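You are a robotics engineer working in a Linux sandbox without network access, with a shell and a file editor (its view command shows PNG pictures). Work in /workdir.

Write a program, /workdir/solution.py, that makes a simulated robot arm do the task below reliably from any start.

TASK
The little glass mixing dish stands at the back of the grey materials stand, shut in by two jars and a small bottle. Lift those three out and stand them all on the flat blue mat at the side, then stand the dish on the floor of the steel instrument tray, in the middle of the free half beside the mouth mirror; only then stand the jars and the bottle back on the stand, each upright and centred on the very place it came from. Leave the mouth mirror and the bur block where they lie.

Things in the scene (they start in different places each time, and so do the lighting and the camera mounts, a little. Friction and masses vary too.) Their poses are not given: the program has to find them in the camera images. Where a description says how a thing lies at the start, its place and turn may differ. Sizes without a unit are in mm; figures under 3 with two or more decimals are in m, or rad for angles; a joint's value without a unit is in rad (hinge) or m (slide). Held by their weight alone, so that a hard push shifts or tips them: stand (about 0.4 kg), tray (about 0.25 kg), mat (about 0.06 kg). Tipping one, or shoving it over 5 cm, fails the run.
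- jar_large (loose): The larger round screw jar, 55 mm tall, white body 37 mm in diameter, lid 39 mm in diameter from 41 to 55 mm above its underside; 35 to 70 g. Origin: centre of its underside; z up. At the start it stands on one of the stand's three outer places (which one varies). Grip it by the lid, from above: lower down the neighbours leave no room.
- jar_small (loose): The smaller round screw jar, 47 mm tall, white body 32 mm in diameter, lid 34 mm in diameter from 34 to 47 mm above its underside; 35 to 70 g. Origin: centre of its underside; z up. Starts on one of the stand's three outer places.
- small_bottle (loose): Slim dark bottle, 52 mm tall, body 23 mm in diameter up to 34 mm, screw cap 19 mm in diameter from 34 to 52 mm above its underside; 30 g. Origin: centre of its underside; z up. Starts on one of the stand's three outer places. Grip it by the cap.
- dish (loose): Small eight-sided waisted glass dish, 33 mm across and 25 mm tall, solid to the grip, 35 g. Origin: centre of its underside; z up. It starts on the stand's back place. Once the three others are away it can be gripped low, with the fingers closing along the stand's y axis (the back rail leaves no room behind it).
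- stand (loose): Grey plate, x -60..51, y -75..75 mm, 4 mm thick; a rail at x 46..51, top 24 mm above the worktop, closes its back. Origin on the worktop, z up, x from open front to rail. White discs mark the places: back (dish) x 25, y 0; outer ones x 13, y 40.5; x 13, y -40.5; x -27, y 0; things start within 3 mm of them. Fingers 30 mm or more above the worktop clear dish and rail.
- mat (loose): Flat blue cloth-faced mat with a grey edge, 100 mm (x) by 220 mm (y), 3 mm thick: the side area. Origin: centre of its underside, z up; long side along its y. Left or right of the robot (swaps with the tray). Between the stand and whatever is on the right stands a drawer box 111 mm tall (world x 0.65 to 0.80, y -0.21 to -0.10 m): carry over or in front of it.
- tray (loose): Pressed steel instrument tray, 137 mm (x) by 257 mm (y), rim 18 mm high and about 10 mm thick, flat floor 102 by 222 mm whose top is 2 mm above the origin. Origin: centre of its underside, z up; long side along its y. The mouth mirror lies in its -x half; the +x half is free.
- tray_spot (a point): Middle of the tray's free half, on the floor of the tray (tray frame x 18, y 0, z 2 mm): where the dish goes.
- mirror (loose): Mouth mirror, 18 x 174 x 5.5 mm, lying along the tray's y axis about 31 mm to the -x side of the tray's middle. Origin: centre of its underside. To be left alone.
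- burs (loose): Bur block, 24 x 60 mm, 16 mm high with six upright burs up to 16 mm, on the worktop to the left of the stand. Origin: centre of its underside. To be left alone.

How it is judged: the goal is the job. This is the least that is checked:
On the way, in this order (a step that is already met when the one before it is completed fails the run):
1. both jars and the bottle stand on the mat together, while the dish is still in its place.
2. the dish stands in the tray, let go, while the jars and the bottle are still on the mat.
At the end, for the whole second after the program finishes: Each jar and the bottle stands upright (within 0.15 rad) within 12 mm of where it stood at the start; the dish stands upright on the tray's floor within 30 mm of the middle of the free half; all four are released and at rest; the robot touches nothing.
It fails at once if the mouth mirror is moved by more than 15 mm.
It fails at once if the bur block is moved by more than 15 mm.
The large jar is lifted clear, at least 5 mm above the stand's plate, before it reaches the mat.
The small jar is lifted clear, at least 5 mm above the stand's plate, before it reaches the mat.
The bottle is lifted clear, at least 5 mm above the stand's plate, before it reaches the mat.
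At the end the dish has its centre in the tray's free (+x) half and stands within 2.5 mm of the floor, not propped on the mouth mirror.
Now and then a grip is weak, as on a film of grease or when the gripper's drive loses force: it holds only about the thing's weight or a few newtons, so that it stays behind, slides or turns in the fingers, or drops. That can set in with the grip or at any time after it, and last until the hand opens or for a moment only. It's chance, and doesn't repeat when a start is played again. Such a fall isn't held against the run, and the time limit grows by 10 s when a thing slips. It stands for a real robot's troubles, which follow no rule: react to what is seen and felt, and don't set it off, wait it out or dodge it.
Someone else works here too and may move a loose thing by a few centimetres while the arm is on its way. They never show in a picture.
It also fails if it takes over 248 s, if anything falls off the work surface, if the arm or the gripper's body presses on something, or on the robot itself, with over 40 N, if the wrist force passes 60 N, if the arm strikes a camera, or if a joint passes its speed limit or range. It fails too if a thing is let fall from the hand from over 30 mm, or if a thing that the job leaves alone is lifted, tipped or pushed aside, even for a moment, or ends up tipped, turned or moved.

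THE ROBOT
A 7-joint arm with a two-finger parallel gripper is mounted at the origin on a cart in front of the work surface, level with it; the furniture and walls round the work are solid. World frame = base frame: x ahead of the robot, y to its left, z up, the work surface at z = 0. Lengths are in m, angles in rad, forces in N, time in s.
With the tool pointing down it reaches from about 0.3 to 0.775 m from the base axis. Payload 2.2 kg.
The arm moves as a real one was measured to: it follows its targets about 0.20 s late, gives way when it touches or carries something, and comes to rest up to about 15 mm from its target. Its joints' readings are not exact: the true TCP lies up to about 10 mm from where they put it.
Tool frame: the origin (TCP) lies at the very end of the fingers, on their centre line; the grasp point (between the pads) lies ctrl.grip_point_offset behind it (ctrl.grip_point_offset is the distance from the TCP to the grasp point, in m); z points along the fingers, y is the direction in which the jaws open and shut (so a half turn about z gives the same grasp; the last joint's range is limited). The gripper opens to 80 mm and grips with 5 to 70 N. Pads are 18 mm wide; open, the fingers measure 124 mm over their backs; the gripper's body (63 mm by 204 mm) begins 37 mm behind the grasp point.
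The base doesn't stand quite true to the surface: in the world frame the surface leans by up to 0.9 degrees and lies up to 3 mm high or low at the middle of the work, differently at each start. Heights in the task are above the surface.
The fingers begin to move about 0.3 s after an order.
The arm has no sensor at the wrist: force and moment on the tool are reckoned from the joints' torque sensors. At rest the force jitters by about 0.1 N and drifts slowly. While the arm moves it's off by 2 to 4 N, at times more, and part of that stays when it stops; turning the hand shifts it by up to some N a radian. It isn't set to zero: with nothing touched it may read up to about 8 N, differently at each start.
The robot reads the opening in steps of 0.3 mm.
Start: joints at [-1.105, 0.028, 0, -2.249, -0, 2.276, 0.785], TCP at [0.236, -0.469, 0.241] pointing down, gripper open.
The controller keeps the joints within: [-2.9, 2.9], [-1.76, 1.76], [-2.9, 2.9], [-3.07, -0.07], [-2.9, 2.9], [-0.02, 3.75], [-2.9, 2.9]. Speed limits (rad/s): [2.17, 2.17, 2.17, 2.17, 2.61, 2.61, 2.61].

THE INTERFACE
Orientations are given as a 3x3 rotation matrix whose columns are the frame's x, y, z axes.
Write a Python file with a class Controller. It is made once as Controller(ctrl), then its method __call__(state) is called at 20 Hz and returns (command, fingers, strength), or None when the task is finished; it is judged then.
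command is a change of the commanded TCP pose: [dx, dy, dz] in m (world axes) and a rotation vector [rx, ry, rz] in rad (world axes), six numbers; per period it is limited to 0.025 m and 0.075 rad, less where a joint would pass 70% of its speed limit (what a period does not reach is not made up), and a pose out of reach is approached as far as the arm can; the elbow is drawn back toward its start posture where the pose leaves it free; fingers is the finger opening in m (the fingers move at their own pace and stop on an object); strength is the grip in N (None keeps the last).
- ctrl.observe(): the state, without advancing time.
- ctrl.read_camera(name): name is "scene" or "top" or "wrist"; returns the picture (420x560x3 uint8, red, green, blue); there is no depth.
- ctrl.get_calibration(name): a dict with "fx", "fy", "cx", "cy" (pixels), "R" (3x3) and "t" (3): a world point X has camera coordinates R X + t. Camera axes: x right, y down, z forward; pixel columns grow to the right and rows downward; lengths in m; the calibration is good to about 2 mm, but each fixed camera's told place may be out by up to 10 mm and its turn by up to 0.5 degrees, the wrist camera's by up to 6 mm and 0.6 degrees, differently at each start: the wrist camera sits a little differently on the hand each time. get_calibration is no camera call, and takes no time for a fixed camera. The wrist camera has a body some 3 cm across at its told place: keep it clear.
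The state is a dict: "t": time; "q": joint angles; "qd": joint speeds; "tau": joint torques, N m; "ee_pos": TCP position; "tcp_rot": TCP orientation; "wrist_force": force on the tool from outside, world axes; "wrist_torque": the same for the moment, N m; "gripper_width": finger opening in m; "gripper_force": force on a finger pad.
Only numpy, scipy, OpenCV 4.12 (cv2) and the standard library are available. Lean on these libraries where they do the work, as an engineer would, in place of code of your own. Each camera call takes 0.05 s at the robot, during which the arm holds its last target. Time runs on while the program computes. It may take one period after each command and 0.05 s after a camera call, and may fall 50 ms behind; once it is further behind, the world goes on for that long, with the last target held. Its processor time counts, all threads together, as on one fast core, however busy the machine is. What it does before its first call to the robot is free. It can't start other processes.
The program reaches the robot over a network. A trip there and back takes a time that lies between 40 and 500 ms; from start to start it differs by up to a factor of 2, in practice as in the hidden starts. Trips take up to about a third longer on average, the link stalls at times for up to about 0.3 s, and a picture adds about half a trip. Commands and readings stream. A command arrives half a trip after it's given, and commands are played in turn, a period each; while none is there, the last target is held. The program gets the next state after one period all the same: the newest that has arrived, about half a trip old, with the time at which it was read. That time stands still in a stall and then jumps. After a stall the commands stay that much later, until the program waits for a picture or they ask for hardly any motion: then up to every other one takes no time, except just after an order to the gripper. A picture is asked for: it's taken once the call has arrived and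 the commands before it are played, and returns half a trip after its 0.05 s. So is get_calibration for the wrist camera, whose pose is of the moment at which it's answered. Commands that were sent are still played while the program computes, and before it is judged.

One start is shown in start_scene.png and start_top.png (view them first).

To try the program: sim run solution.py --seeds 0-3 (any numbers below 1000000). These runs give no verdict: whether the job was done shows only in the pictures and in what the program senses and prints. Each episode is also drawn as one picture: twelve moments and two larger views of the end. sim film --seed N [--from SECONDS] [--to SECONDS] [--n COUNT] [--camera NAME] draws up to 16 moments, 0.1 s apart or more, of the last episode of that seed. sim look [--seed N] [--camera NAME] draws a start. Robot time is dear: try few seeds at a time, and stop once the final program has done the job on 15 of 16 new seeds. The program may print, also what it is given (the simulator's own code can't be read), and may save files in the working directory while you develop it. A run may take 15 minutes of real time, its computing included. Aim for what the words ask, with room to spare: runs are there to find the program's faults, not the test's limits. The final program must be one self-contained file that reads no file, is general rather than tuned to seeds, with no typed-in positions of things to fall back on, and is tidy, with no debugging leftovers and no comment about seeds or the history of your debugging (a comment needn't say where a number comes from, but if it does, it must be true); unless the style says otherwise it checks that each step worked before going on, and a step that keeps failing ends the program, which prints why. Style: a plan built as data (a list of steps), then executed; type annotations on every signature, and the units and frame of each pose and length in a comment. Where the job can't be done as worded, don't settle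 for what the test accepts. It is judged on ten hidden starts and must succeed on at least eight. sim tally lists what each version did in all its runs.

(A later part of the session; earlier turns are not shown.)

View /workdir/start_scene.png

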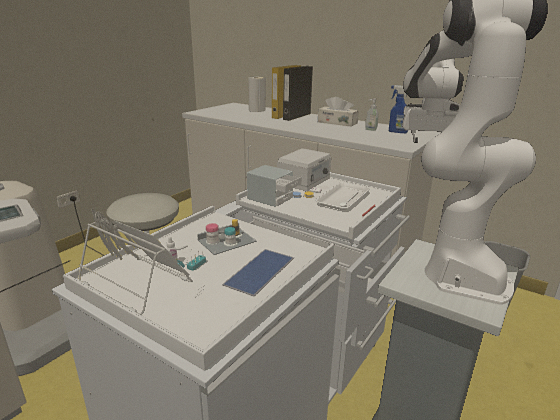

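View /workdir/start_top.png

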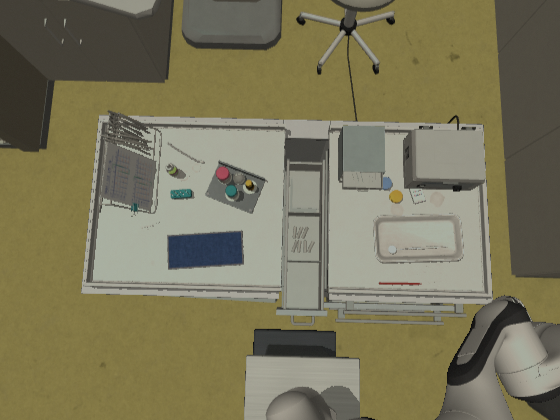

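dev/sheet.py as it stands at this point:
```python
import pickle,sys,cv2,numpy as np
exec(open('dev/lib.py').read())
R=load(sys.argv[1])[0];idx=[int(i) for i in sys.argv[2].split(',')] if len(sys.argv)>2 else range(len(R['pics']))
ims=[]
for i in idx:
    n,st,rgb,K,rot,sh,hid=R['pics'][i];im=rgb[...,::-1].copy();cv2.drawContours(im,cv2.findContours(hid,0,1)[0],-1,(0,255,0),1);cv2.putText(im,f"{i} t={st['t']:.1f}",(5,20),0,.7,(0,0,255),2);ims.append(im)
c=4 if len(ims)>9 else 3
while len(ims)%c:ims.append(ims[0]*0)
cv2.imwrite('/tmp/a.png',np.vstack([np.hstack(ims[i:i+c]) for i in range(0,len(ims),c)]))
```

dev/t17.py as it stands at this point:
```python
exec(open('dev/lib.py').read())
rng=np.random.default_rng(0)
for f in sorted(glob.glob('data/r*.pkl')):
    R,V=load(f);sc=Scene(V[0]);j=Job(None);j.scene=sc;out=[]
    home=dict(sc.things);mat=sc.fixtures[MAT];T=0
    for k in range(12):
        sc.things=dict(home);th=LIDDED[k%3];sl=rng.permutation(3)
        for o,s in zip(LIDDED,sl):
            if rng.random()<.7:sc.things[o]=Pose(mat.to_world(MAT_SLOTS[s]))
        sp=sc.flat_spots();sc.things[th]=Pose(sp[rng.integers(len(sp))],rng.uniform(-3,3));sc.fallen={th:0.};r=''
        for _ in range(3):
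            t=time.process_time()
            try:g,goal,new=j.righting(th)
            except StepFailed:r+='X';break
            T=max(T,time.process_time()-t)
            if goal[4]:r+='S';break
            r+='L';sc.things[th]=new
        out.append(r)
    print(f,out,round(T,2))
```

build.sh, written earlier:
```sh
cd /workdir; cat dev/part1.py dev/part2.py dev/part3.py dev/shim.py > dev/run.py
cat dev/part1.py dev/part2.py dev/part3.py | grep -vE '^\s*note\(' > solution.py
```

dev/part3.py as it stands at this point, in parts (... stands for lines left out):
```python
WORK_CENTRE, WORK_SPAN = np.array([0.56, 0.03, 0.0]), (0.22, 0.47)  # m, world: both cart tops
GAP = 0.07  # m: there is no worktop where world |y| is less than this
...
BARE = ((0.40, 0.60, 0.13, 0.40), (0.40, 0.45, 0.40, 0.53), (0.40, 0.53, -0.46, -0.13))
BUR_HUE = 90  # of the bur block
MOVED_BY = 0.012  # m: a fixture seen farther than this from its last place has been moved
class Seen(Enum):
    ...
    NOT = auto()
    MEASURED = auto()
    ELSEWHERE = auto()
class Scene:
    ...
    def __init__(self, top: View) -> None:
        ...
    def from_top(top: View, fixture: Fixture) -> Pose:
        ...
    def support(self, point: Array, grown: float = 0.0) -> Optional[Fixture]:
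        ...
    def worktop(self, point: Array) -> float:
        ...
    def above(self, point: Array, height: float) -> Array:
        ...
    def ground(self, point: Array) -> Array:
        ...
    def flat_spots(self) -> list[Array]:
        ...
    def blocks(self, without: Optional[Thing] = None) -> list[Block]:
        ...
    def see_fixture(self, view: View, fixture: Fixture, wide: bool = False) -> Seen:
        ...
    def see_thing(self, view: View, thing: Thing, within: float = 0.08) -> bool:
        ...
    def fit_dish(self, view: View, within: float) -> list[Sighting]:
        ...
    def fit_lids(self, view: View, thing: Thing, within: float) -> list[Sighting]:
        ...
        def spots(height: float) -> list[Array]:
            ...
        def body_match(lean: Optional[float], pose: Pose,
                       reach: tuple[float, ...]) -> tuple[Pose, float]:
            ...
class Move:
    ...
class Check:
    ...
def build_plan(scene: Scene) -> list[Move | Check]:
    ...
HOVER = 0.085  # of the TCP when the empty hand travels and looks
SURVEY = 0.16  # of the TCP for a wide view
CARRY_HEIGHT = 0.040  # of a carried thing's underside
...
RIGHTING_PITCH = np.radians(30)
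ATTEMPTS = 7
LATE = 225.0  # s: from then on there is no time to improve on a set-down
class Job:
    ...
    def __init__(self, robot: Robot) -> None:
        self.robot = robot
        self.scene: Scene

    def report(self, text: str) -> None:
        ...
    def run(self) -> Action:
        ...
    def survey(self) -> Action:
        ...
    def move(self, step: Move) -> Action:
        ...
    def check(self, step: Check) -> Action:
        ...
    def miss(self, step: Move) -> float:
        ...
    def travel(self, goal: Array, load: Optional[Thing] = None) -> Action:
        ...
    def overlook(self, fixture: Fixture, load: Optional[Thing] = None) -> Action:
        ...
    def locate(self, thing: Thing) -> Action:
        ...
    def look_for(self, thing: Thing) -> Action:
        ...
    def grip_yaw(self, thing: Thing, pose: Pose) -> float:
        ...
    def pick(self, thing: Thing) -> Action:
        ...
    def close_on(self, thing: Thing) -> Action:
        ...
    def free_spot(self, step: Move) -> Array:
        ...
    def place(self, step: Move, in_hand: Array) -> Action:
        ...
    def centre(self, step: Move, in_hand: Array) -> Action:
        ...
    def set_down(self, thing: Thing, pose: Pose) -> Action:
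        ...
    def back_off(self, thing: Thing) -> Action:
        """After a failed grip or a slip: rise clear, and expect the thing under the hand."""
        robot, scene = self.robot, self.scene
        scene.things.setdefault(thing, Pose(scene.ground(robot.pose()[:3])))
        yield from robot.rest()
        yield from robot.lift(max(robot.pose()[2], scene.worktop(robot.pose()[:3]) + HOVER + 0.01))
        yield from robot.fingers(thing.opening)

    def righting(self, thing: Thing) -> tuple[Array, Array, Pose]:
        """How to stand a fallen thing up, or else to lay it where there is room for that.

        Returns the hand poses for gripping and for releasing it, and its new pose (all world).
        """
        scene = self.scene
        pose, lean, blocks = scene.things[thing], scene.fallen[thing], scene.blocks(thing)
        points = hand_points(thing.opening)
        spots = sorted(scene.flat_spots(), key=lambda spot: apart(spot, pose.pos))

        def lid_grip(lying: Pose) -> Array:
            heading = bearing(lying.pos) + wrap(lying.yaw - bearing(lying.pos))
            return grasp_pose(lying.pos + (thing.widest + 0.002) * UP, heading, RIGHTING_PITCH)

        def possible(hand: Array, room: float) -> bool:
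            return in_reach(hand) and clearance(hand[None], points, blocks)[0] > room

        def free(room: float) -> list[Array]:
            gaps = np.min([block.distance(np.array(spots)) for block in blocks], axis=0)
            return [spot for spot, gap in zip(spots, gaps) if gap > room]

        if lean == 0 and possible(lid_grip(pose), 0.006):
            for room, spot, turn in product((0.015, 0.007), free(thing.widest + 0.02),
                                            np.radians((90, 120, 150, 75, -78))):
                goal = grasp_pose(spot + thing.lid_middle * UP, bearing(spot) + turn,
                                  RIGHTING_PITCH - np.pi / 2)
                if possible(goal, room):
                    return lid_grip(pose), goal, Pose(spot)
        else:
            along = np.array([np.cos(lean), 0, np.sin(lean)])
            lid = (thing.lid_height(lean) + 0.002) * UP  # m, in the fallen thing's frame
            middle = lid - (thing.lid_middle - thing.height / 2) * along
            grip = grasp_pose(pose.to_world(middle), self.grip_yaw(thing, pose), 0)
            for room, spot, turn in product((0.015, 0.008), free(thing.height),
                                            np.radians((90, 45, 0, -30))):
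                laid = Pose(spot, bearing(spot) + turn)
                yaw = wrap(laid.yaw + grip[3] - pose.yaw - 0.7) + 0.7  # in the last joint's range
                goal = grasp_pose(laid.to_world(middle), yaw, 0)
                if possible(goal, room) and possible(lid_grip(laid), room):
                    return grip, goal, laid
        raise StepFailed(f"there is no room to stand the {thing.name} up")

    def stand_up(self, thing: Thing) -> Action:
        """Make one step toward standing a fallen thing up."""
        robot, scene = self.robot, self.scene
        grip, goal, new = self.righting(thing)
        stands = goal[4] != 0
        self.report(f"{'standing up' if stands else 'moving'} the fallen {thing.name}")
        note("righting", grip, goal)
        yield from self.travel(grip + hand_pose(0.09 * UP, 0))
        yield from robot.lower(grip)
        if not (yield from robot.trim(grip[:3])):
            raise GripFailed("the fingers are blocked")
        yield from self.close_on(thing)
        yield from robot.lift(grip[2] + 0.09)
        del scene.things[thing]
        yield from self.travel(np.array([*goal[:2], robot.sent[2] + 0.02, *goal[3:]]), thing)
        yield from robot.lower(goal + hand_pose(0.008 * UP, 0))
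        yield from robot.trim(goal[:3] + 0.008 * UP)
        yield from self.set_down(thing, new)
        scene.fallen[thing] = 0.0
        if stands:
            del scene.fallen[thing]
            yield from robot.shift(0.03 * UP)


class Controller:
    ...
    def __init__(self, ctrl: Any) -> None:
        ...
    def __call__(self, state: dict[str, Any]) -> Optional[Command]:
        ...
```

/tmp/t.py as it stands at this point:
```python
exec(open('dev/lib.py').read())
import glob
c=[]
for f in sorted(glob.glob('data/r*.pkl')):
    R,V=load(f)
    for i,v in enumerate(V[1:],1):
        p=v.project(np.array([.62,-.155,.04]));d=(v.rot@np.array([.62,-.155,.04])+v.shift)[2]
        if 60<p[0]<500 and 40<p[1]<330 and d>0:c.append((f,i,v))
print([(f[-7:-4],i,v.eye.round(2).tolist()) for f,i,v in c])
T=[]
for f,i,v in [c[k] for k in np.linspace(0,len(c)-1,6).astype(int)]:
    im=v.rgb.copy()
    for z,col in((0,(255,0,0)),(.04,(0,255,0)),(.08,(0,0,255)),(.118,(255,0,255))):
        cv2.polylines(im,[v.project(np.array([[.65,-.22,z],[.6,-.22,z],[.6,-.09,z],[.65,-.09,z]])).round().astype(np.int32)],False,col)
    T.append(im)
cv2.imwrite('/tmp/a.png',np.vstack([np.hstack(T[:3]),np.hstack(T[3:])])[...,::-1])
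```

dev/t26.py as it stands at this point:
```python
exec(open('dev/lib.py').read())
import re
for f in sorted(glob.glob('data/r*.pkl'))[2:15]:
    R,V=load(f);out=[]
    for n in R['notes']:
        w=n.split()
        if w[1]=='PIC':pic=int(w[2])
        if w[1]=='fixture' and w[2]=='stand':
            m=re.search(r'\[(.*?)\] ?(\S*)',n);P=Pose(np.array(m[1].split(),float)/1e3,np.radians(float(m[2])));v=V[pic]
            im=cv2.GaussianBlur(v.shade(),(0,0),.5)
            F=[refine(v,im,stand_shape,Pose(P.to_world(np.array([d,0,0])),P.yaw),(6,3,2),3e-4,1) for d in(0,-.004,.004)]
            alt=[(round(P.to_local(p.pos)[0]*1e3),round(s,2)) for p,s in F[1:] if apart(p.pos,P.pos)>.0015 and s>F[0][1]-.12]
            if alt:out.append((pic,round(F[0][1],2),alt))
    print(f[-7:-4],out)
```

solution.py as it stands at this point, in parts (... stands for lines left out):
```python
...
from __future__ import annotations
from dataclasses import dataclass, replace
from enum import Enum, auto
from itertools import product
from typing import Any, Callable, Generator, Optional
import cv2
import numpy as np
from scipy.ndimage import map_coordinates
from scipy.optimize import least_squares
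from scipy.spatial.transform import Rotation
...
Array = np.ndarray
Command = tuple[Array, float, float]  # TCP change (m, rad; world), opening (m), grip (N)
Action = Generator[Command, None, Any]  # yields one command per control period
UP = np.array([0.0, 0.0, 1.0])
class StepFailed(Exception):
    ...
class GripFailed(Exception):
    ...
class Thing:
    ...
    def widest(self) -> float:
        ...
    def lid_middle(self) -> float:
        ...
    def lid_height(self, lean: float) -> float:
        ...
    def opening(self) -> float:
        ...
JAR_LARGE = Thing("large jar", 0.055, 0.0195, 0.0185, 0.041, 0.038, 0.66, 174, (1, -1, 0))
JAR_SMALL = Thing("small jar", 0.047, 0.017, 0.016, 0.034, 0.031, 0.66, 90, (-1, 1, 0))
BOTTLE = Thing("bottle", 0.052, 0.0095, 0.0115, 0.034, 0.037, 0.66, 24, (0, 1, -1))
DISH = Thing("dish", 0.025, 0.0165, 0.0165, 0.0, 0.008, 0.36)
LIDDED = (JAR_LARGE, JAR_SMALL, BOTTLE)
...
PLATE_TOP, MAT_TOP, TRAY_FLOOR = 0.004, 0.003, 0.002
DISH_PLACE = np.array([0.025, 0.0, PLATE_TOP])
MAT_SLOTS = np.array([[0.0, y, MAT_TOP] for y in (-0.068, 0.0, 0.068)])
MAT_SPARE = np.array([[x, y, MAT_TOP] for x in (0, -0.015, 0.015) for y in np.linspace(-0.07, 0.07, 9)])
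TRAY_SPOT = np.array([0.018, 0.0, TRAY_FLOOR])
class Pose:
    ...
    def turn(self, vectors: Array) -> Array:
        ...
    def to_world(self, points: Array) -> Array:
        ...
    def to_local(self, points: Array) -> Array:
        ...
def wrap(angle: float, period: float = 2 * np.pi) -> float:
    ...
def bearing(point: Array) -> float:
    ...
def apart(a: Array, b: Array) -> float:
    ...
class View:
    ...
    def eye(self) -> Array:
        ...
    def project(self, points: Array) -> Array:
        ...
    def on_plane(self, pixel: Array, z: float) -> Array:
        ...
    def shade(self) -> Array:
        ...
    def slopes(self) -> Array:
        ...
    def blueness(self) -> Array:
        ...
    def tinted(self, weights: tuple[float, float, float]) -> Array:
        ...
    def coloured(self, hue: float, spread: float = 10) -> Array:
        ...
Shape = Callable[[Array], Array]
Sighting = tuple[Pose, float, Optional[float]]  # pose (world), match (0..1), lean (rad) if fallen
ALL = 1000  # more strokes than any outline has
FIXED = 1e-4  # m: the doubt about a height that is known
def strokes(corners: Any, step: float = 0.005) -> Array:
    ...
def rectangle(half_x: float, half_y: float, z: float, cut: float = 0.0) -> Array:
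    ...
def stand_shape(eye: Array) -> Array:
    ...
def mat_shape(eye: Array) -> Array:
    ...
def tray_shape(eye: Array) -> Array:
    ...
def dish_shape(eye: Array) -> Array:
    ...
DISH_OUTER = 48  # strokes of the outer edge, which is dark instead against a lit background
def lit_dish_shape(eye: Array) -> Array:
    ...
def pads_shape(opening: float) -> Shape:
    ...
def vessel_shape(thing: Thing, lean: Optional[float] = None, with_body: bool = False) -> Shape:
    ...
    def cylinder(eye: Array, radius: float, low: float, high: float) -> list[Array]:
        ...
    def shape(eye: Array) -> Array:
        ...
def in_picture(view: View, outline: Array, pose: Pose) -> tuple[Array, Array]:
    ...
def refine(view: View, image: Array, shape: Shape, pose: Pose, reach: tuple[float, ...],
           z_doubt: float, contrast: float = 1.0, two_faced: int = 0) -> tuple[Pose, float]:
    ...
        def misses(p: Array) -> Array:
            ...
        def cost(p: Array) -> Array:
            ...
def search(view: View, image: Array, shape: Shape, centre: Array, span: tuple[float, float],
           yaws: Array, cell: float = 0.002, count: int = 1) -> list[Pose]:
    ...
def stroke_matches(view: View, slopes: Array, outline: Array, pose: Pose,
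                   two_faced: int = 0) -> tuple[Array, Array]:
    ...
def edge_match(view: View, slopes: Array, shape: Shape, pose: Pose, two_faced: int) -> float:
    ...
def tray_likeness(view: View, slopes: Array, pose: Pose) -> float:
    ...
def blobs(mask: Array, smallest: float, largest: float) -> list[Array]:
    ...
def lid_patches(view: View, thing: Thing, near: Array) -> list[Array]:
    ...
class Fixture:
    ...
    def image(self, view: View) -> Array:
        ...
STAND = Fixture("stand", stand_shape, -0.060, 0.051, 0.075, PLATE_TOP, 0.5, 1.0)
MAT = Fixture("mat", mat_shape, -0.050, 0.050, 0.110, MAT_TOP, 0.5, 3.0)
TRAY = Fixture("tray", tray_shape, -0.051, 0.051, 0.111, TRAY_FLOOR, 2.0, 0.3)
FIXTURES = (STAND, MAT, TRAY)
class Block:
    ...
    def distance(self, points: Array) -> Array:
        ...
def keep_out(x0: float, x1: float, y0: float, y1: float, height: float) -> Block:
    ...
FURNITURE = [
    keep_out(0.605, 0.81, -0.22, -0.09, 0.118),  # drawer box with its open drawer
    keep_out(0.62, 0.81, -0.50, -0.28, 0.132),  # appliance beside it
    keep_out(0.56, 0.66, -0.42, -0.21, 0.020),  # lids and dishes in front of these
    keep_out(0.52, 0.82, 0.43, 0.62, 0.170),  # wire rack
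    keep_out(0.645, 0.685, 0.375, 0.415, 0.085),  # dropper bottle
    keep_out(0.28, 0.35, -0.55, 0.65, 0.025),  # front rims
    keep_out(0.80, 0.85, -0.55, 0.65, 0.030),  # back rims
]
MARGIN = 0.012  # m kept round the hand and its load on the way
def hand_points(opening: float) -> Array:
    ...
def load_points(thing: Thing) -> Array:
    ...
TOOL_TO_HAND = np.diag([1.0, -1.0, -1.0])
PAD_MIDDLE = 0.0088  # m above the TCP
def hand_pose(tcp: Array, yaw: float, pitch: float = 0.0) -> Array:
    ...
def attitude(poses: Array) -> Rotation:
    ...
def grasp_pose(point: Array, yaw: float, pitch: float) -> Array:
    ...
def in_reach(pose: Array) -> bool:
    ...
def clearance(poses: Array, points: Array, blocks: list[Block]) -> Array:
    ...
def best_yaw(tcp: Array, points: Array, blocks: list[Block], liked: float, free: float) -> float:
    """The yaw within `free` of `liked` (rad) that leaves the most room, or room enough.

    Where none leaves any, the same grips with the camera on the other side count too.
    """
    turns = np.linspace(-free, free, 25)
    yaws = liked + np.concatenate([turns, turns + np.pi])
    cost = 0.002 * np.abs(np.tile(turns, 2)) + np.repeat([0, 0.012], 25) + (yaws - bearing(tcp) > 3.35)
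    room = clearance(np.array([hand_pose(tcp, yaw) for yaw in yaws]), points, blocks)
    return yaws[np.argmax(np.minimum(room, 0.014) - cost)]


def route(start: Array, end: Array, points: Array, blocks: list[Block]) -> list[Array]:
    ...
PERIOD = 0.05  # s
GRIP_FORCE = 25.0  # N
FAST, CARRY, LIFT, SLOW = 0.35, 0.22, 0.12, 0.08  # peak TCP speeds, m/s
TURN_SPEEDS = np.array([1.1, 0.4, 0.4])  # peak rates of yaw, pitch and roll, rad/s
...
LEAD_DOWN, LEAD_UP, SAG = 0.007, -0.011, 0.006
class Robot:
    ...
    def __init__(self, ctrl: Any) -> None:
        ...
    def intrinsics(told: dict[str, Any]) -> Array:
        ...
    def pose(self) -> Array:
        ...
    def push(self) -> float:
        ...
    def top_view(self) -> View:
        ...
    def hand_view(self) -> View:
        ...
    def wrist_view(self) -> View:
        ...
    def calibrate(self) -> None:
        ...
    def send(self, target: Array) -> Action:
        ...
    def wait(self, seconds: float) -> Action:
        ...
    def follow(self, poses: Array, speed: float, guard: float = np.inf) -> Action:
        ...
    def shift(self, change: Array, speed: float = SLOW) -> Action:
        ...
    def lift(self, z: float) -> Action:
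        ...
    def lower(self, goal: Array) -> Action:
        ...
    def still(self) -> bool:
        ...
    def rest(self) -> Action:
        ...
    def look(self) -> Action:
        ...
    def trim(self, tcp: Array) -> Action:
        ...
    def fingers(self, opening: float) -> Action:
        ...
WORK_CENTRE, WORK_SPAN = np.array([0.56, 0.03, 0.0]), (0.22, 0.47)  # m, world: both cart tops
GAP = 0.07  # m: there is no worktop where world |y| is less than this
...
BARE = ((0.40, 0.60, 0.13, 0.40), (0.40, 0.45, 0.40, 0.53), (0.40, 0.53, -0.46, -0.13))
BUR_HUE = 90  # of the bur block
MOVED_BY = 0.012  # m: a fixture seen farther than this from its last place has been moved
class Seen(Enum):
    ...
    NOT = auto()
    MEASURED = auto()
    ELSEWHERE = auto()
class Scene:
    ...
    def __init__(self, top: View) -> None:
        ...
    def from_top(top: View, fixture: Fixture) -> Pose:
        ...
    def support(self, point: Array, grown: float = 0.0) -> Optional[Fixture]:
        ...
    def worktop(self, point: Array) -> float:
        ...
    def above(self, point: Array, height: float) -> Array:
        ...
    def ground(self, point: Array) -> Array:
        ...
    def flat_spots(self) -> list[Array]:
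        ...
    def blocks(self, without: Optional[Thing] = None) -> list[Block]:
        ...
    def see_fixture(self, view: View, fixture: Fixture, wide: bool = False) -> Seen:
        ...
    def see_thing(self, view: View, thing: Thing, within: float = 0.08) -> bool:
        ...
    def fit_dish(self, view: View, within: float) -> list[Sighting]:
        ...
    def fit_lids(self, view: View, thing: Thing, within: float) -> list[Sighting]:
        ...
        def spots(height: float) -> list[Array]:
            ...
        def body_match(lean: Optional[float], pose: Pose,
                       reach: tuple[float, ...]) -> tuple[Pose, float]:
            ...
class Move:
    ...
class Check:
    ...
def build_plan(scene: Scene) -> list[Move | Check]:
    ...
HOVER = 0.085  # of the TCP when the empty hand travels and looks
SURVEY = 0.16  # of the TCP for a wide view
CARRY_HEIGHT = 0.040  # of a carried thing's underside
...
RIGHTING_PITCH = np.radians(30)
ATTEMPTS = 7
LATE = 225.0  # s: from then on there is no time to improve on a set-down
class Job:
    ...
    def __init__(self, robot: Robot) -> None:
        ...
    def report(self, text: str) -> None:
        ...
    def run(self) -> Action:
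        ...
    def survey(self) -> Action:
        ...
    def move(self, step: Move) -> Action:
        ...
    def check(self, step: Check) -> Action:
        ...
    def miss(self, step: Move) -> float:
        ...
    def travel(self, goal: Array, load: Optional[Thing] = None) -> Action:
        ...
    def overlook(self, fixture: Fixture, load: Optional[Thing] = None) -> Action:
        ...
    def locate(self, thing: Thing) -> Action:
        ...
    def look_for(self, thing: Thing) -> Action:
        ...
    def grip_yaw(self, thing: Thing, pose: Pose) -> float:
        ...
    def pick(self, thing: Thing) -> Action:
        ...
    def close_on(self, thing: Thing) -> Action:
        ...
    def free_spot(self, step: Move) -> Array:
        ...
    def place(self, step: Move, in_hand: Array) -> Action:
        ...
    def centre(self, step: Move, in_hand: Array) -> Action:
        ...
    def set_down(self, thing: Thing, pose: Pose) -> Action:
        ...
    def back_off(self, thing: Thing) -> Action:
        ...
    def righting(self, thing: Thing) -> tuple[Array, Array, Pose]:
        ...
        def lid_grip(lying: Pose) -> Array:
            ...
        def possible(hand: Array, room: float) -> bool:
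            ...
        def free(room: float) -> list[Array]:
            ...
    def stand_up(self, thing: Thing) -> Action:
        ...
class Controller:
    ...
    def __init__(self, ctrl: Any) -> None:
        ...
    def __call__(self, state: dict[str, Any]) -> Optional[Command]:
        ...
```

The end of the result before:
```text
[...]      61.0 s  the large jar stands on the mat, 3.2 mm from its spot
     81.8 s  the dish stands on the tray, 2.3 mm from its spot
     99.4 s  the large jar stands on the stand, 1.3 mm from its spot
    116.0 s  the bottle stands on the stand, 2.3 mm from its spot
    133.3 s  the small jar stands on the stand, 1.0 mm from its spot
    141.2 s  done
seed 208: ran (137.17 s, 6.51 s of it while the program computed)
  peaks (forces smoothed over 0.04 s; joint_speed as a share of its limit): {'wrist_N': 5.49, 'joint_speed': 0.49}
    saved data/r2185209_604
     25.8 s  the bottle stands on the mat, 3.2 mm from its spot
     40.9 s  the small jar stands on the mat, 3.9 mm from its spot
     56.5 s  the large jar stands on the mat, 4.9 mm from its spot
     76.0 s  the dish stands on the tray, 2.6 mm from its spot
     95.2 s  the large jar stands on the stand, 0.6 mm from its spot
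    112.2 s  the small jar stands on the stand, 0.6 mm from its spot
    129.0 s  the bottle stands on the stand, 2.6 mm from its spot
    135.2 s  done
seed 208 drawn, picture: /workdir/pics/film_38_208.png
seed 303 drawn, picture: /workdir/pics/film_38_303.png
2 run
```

```bash
cd /workdir && awk '$1>49 && $1<62' data/r2185196_442.txt | cut -c1-170;  grep "route\|dish\|tray" data/r2185209_604.txt | awk '$1>60 && $1<82' | cut -c1-170; grep -h "fits\|thing" data/r21851*.txt data/r21852*.txt data/r21808*.txt | grep thing | sed 's/.*thing \(.*\) \[.*\] .* moved.*share/\1:/' | python3 -c "
import sys
D={}
for l in sys.stdin:
    k,v=l.split(':',1);D.setdefault(k,[]).append(float(v.split()[0]))
for k in D:print(k,sorted(D[k])[:10])"; sim tally | tail -2
```

```text
51.11 PIC 16 wrist_view
51.11 fixture mat [484.9 236.2   1.3] -4.08 moved [-0.9 -0.3  0.1] share [0.59, 0.59, 0.43, 0.41]
53.86 touch [ 0.   1.2 36.2] 5.05
56.52 PIC 17 wrist_view
56.52 fixture mat [488.5 282.7   0.6] -4.16 moved [ 3.7 46.5 -0.6] share [0.53, 0.53, 0.58, 0.5]
56.52 PRINT  56.5 s  the mat is not seen where it was
56.93 route 1 [474.8 167.2 122.2 430.5   0.    0. ] [467.3 201.7 141.7 215.2   0.    0. ] [459.9 236.2 161.3   0.    0.    0. ]
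58.83 PIC 18 wrist_view
58.83 fixture mat [487.5 235.6   1.6] -4.23 moved [ 2.6 -0.6  0.3] share [0.88, 0.88, 0.37, 0.37, 0.88, 0.36, 0.38, 0.88, 0.35, 0.37]
58.83 route 1 [459.9 236.2 161.3   0.    0.    0. ] [471.2 202.  123.9 214.6   0.    0. ] [482.5 167.8  86.5 429.2   0.    0. ]
60.97 PIC 19 wrist_view
60.97 fixture mat [485.1 236.1   1.3] -4.12 moved [-2.4  0.5 -0.3] share [0.56, 0.56, 0.39, 0.49]
60.97 fits large jar [(0.83, 'None', 3), (0.83, 'None', 3), (0.63, '0.55', 0), (0.56, '0.55', 1)]
60.97 thing large jar [482.7 170.3   4.3] -14.09 moved [ 2.5  2.  -0. ] share 0.83 
60.97 PRINT  61.0 s  the large jar stands on the mat, 3.2 mm from its spot
61.67 route 1 [482.5 167.8 116.5 429.2   0.    0. ] [471.3 202.  138.9 214.6   0.    0. ] [460.1 236.1 161.3   0.    0.    0. ]
61.82 fits dish [(0.54, 'None', 1), (0.54, 'None', 1), (0.5, 'None', 1), (0.48, 'None', 1)]
61.82 thing dish [687.7 200.7   8.8] 28.13 moved [ 0.2 -1.  -0. ] share 0.54 
64.56 fits dish [(0.62, 'None', 2), (0.62, 'None', 2), (0.58, 'None', 2), (0.57, 'None', 2)]
64.56 thing dish [685.4 201.2   8.8] 28.49 moved [-2.2  0.5  0. ] share 0.62 
66.64 route 1 [678.5 197.9  59.3  48.    0.    0. ] [503.5 -18.6  54.1 273.9   0.    0. ] [ 508.5 -235.2   48.9  499.8    0.     0. ]
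70.35 fixture tray [ 489.7 -234.7    1.2] 8.34 moved [-0.9  3.2  0.7] share [0.63, 0.62, 0.35, 0.41]
76.03 fixture tray [ 489.  -235.3    1.2] 8.44 moved [-0.7 -0.6 -0. ] share [0.7, 0.71, 0.37, 0.31]
76.03 fits dish [(0.69, 'None', 3), (0.69, 'None', 3), (0.68, 'None', 3), (0.68, 'None', 3)]
76.03 thing dish [ 508.3 -230.6    3.1] 27.98 moved [ 1.5  2.1 -0.1] share 0.69 
76.03 PRINT  76.0 s  the dish stands on the tray, 2.6 mm from its spot
76.03 route 1 [ 502.3 -227.6   92.2  499.8    0.     0. ] [489.9  -0.6  91.8 687.8   0.    0. ] [477.5 226.5  91.4 875.9   0.    0. ]
large jar [0.83, 0.83, 0.85, 0.85, 0.87, 0.88, 0.88, 0.9, 0.9, 0.9]
small jar [0.88, 0.9, 0.9, 0.92, 0.92, 0.94, 0.94, 0.94, 0.96, 0.98]
bottle [0.91, 0.93, 0.95, 0.96, 0.96, 0.96, 0.96, 0.98, 0.98, 0.98]
dish [0.51, 0.51, 0.54, 0.54, 0.56, 0.57, 0.58, 0.59, 0.62, 0.63]
version 16, dev/run.py: 2 runs, on seeds 208,303; peak wrist force 6 N, highest fall 0 mm, largest shift of a thing to be left alone 4 mm
The program as it stands hasn't run.
```

```bash
cd /workdir && (sed 's/np.repeat(\[0, 0.012\], 25)/np.repeat([0, -0.012 if free < 1 and tcp[0] < .56 else 0.012], 25)/' dev/run.py; echo "DROPS={2:1.0,5:0.9,8:1.2}"; cat dev/inject.py) > dev/drop.py && sim run dev/drop.py --seeds 27 | grep -v printed; f=$(ls -t data/r*.txt | head -1); grep "dish\|tray\|astray" $f | cut -c1-170
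```

```text
seed 27: ran (86.08 s, 4.7 s of it while the program computed)
  peaks (forces smoothed over 0.04 s; joint_speed as a share of its limit): {'wrist_N': 12.37, 'joint_speed': 0.4}; upsets: ['mat was moved 32 mm at 6.7 s']
    saved data/r2186597_604
     30.2 s  the large jar stands on the mat, 3.9 mm from its spot
    inject 2 [0.657 0.218 0.084]
     40.5 s  small jar: it slipped out of the fingers
     47.0 s  moving the fallen small jar
     50.1 s  small jar: the fingers are blocked
     53.3 s  moving the fallen small jar
     56.3 s  small jar: the fingers are blocked
     59.5 s  moving the fallen small jar
     62.5 s  small jar: the fingers are blocked
     65.8 s  moving the fallen small jar
     68.8 s  small jar: the fingers are blocked
     72.0 s  moving the fallen small jar
     75.0 s  small jar: the fingers are blocked
     78.1 s  moving the fallen small jar
     81.1 s  small jar: the fingers are blocked
     84.3 s  gave up: the small jar was not put on the mat: it does not stand on its spot
seed 27 drawn, picture: /workdir/pics/film_39_27.png
1 run
0.53 top tray [ 485.5 -239.2   -0. ] -4.83 1.80
4.75 fixture tray [ 484.  -243.1   -0.5] -4.00 moved [-1.5 -3.9 -0.4] share [0.85, 0.83, 0.34, 0.36, 0.84, 0.39, 0.36, 0.85, 0.35, 0.18]
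```

```bash
cd /workdir && f=data/r2186597_604; awk '$1>33 && $1<58' $f.txt | cut -c1-170; python3 dev/sheet.py $f.pkl 10,11,12,13,14,15
```

View /tmp/a.png

```text
33.71 PIC 10 wrist_view
34.89 PIC 11 wrist_view
34.89 fixture stand [654.9 175.5   7.1] -6.14 moved [-2.2 -1.  -0. ] share [0.61, 0.61, 0.32, 0.32]
34.89 fits small jar [(1.0, 'None', 1), (1.0, 'None', 1)]
34.89 thing small jar [667.3 220.5  11.1] 12.33 moved [ 0.9  0.1 -0. ] share 1.00 
37.32 PIC 12 wrist_view
37.32 fits small jar [(1.0, 'None', 1), (1.0, 'None', 1)]
37.32 thing small jar [666.2 221.1  11.1] 9.36 moved [-1.1  0.6 -0. ] share 1.00 
37.32 grip error [-1.8 -0.8  0.2]
38.33 width 33.50 24.97
38.33 in hand [  1.6   0.  -31.2]
39.34 route 1 [ 657.2  218.    84.3 -625.9    0.     0. ] [548.3 270.1  80.3  41.6   0.    0. ] [439.3 322.2  76.4 709.1   0.    0. ]
39.34 PRINT inject 2 [657. 218.  84.]
40.48 PRINT  40.5 s  small jar: it slipped out of the fingers
43.19 route 1 [541.4 273.5 106.8  67.4   0.    0. ] [588.8 255.2  99.4 122.8   0.    0. ] [636.2 236.9  92.  178.3   0.    0. ]
44.85 PIC 13 wrist_view
44.85 fixture stand [657.5 177.1   7.2] -6.02 moved [2.6 1.6 0.1] share [0.86, 0.86, 0.32, 0.23]
44.85 fits small jar [(0.78, '0.0', 64), (0.48, '0.0', 63), (0.0, 'None', 63), (0.0, 'None', 0)]
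44.85 thing small jar [696.1 211.2  11.2] -14.38 moved [ 57.4 -27.2   0. ] share 0.78 LYING 0.0
44.85 route 1 [636.2 236.9  92.  178.3   0.    0. ] [666.2 224.1  92.1 -36.4   0.    0. ] [ 696.1  211.2   92.2 -251.     0.     0. ]
47.00 PIC 14 wrist_view
47.00 fixture stand [654.5 174.5   7.4] -6.32 moved [-3.  -2.6  0.2] share [0.68, 0.68, 0.32, 0.23]
47.00 fits small jar [(0.9, '0.0', 2), (0.9, '0.0', 2), (0.47, '0.0', 2), (0.41, '0.0', 2)]
47.00 thing small jar [694.6 209.4  11.4] -16.13 moved [ 1.2  1.  -0. ] share 0.90 LYING 0.0
47.00 PRINT  47.0 s  moving the fallen small jar
47.00 righting [ 678.2  214.1   21.6 -281.5    0.     0. ] [ 556.3  204.2   16.8 1951.3    0.     0. ]
47.00 route 1 [ 696.1  211.2   92.2 -251.     0.     0. ] [ 687.2  212.7  101.9 -266.3    0.     0. ] [ 678.2  214.1  111.6 -281.5    0.     0. ]
50.06 trim [ 0.2 -1.2 17.9] [  331.9   875.6   -31.9 -1478.5    19.7  2341.1  1348.9]
50.06 PRINT  50.1 s  small jar: the fingers are blocked
52.12 route 1 [ 671.   210.6  108.4 -281.5    0.     0. ] [ 682.8  210.   100.4 -281.5    0.     0. ] [ 694.6  209.4   92.4 -281.5    0.     0. ]
53.31 PIC 15 wrist_view
53.31 fixture stand [655.1 175.5   7.6] -6.15 moved [0.6 1.1 0.2] share [0.69, 0.69, 0.34, 0.26]
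53.31 fits small jar [(0.88, '0.0', 0), (0.86, '0.0', 0), (0.48, '0.0', 0), (0.4, '0.0', 4)]
53.31 thing small jar [695.  210.7  11.6] -15.52 moved [-0.   0.1 -0. ] share 0.88 LYING 0.0
53.31 PRINT  53.3 s  moving the fallen small jar
53.31 righting [ 678.6  215.3   21.8 -270.9    0.     0. ] [ 556.3  204.2   17.  1951.3    0.     0. ]
53.31 route 1 [ 694.6  209.4   92.4 -281.5    0.     0. ] [ 686.6  212.3  102.1 -276.2    0.     0. ] [ 678.6  215.3  111.8 -270.9    0.     0. ]
56.27 trim [-0.1 -0.3 18.1] [  310.5   876.6    -6.7 -1474.6    19.5  2338.1  1349.9]
56.27 PRINT  56.3 s  small jar: the fingers are blocked
```

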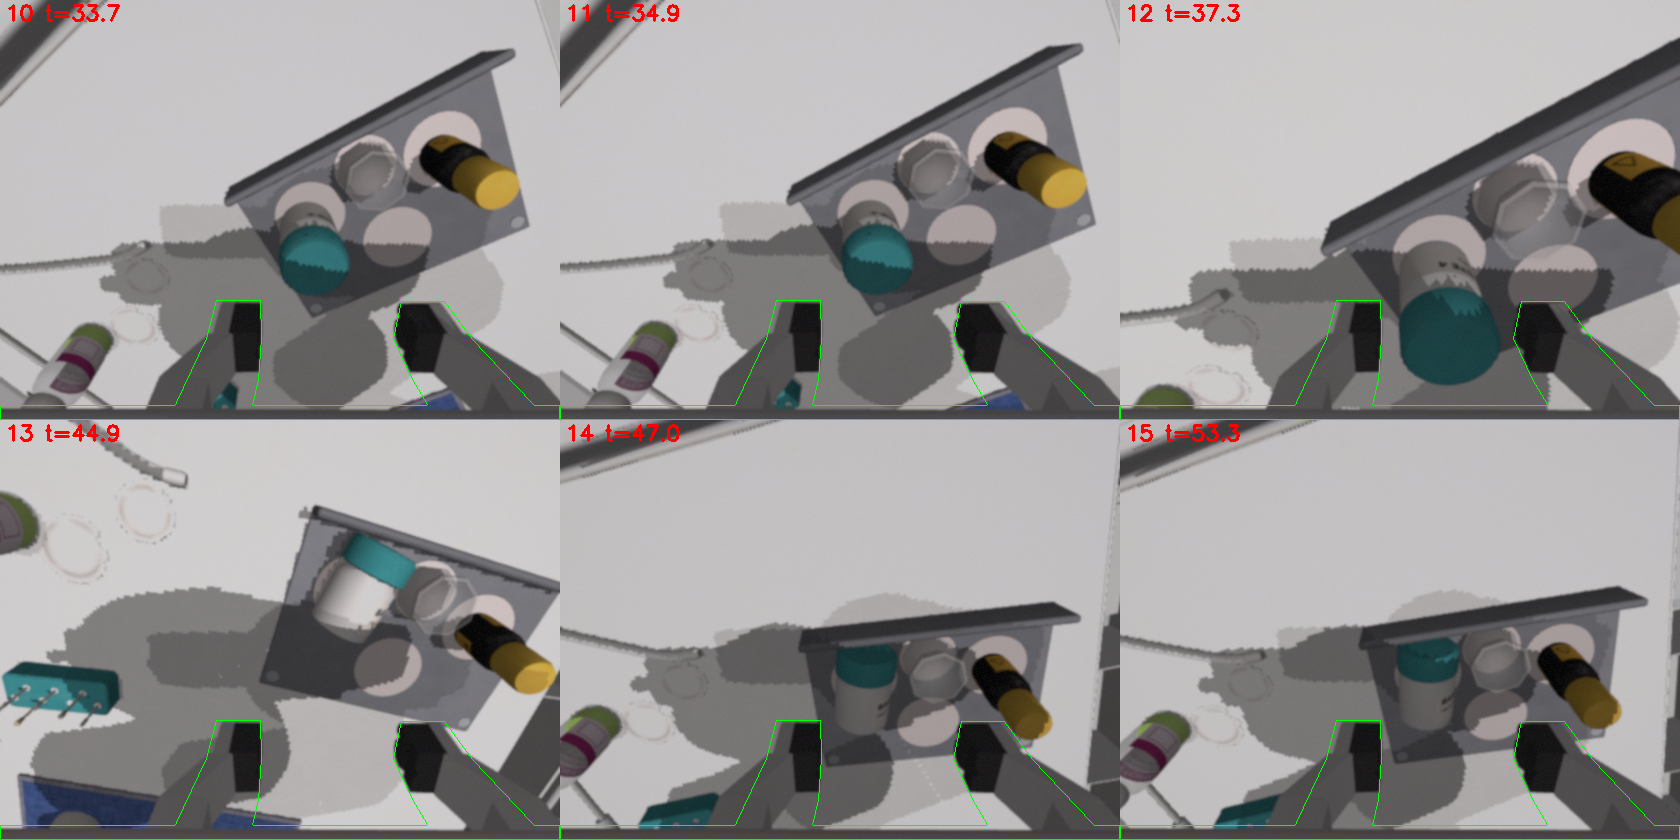

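```bash
cd /workdir && python3 - <<'E'
def sub(f,a,b):
    s=open(f).read();assert s.count(a)==1,(f,a,s.count(a));open(f,'w').write(s.replace(a,b))
f='dev/part3.py'
sub(f,'''            along = np.array([np.cos(lean), 0, np.sin(lean)])
            lid = (thing.lid_height(lean) + 0.002) * UP  # m, in the fallen thing's frame
            middle = lid - (thing.lid_middle - thing.height / 2) * along
            grip = grasp_pose(pose.to_world(middle), self.grip_yaw(thing, pose), 0)
''','''            grip, held_at = self.side_grip(thing)
''')
sub(f,'''                goal = grasp_pose(laid.to_world(middle), yaw, 0)
''','''                goal = grasp_pose(laid.to_world(held_at), yaw, 0)
''')
sub(f,'''    def righting(self''','''    def side_grip(self, thing: Thing) -> tuple[Array, Array]:
        """The roomiest grip from above on a fallen thing, the nearer its middle the better.

        Returns the hand pose (world) and the point between the pads (m, the thing's frame).
        """
        pose, lean = self.scene.things[thing], self.scene.fallen[thing]
        lid, along = (thing.lid_height(lean) + 0.002) * UP, np.array([np.cos(lean), 0, np.sin(lean)])
        options = []
        for share, turn in product(np.linspace(0, 1, 9), (0, -0.3, 0.3)):
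            point = lid + (share * thing.height - thing.lid_middle) * along
            grip = grasp_pose(pose.to_world(point), self.grip_yaw(thing, pose) + turn, 0)
            options.append((grip, point, 0.006 * abs(share - 0.5) + 0.006 * abs(turn) + self.blocked(grip)))
        room = clearance(np.array([grip for grip, _, _ in options]), hand_points(thing.opening),
                         self.scene.blocks(thing))
        return options[np.argmax(np.minimum(room, 0.008) - [cost for _, _, cost in options])][:2]

    def blocked(self, grip: Array) -> bool:
        """Whether the fingers have already failed to get down to about this hand pose."""
        return any(apart(grip, tried) < 0.005 and np.abs(grip - tried)[3:].max() < 0.15
                   for tried in self.blocked_grips)

    def righting(self''')
sub(f,'if lean == 0 and possible(lid_grip(pose), 0.006):','if lean == 0 and possible(lid_grip(pose), 0.006) and not self.blocked(lid_grip(pose)):')
sub(f,'''        self.scene: Scene
''','''        self.scene: Scene
        self.blocked_grips: list[Array] = []  # hand poses, world
''')
sub(f,'''            raise GripFailed("the fingers are blocked")''','''            self.blocked_grips.append(grip)
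            raise GripFailed("the fingers are blocked")''')
sub(f,'''            options.append((grip, point, 0.006 * abs(share - 0.5) + 0.006 * abs(turn) + self.blocked(grip)))''',
'''            cost = 0.006 * (abs(share - 0.5) + abs(turn)) + self.blocked(grip)
            options.append((grip, point, cost))''')
E
cat > /tmp/t.py <<'E'
exec(open('dev/lib.py').read())
import re
R,V=load('data/r2186597_604.pkl');sc=Scene(V[0]);TH={t.name:t for t in LIDDED}
for n in R['notes']:
    w=n.split()
    if w[1] in('fixture','thing'):m=re.search(r'\[(.*?)\] ?(\S*)',n);P=Pose(np.array(m[1].split(),float)/1e3,np.radians(float(m[2])))
    if w[1]=='fixture':sc.fixtures[{x.name:x for x in FIXTURES}[w[2]]]=P
    if w[1]=='thing':sc.things[TH[n.split('thing ')[1].split(' [')[0]]]=P
sc.things[DISH]=Pose(sc.fixtures[STAND].to_world(DISH_PLACE))
sc.fallen[JAR_SMALL]=0.
j=Job(None);j.scene=sc
for _ in range(4):
    g,p=j.side_grip(JAR_SMALL);print(g.round(3),p.round(3),clearance(g[None],hand_points(JAR_SMALL.opening),sc.blocks(JAR_SMALL)));j.blocked_grips.append(g)
E
python3 /tmp/t.py; python3 dev/t17.py | grep -c X; sh dev/build.sh; (sed 's/np.repeat(\[0, 0.012\], 25)/np.repeat([0, -0.012 if free < 1 and tcp[0] < .56 else 0.012], 25)/' dev/run.py; echo "DROPS={2:1.0}"; cat dev/inject.py) > dev/drop.py && sim run dev/drop.py --seeds 27 | grep -v printed; f=$(ls -t data/r*.txt | head -1); grep "dish\|tray\|astray" $f | cut -c1-170
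```

```text
[ 0.657  0.221  0.022 -0.578  0.     0.   ] [-0.04   0.     0.019] [0.00851824]
[ 0.663  0.219  0.022 -0.278  0.     0.   ] [-0.035  0.     0.019] [0.00438176]
[ 0.674  0.216  0.022 -0.578  0.     0.   ] [-0.023  0.     0.019] [0.0044]
[ 0.657  0.221  0.022 -0.278  0.     0.   ] [-0.04   0.     0.019] [0.0044]
2
seed 27: ran (219.73 s, 8.8 s of it while the program computed)
  peaks (forces smoothed over 0.04 s; joint_speed as a share of its limit): {'wrist_N': 4.45, 'joint_speed': 0.52}; upsets: ['mat was moved 32 mm at 6.7 s']
    saved data/r2188131_676
     30.2 s  the large jar stands on the mat, 4.0 mm from its spot
    inject 2 [0.657 0.218 0.084]
     40.5 s  small jar: it slipped out of the fingers
     47.1 s  moving the fallen small jar
     53.1 s  small jar: the fingers closed to 1 mm
     58.7 s  moving the fallen small jar
     77.6 s  standing up the fallen small jar
    115.9 s  the small jar stands on the mat, 1.8 mm from its spot
    131.1 s  the bottle stands on the mat, 2.4 mm from its spot
    154.3 s  the dish stands on the tray, 2.4 mm from its spot
    174.4 s  the bottle stands on the stand, 2.0 mm from its spot
    191.9 s  the small jar stands on the stand, 1.0 mm from its spot
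    210.3 s  the large jar stands on the stand, 2.9 mm from its spot
    217.8 s  done
seed 27 drawn, picture: /workdir/pics/film_40_27.png
1 run
0.53 top tray [ 485.5 -239.2   -0. ] -4.83 1.80
4.77 fixture tray [ 484.  -243.    -0.5] -4.01 moved [-1.5 -3.8 -0.5] share [0.84, 0.85, 0.35, 0.37, 0.85, 0.38, 0.35, 0.84, 0.35, 0.2]
136.04 fits dish [(0.65, 'None', 11), (0.65, 'None', 10), (0.31, 'None', 13), (0.27, 'None', 53)]
136.04 thing dish [683.5 160.1  10.9] 0.00 moved [ -0.7 -10.5   0. ] share 0.65 
137.28 fits dish [(0.66, 'None', 0), (0.66, 'None', 0), (0.66, 'None', 0), (0.66, 'None', 0)]
137.28 thing dish [683.3 159.9  10.8] 0.59 moved [ 0.1  0.3 -0.1] share 0.66 
140.12 fits dish [(0.6, 'None', 3), (0.6, 'None', 3), (0.59, 'None', 2), (0.51, 'None', 2)]
140.12 thing dish [681.  161.   10.7] 0.52 moved [-2.3  1.1 -0. ] share 0.60 
148.38 fixture tray [ 484.9 -239.4   -0.6] -4.37 moved [ 0.9  3.6 -0.1] share [0.73, 0.73, 0.35, 0.3]
154.33 fixture tray [ 485.2 -238.8   -0.4] -4.28 moved [0.3 0.6 0.2] share [0.9, 0.9, 0.35, 0.44]
154.33 fits dish [(0.68, 'None', 2), (0.68, 'None', 2), (0.68, 'None', 2), (0.67, 'None', 2)]
154.33 thing dish [ 500.8 -239.7    1.6] 37.37 moved [-2.4  0.5 -0. ] share 0.68 
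154.33 PRINT 154.3 s  the dish stands on the tray, 2.4 mm from its spot
217.82 fixture tray [ 483.9 -242.1   -0.3] -3.84 moved [-1.3 -3.3  0.1] share [0.85, 0.85, 0.33, 0.32, 0.84, 0.33, 0.37, 0.84, 0.25, 0.28]
217.82 fits dish [(0.62, 'None', 7), (0.57, 'None', 7), (0.55, 'None', 2), (0.55, 'None', 2)]
217.82 thing dish [ 505.1 -238.6    1.7] 40.00 moved [5.6 4.2 0. ] share 0.62
```

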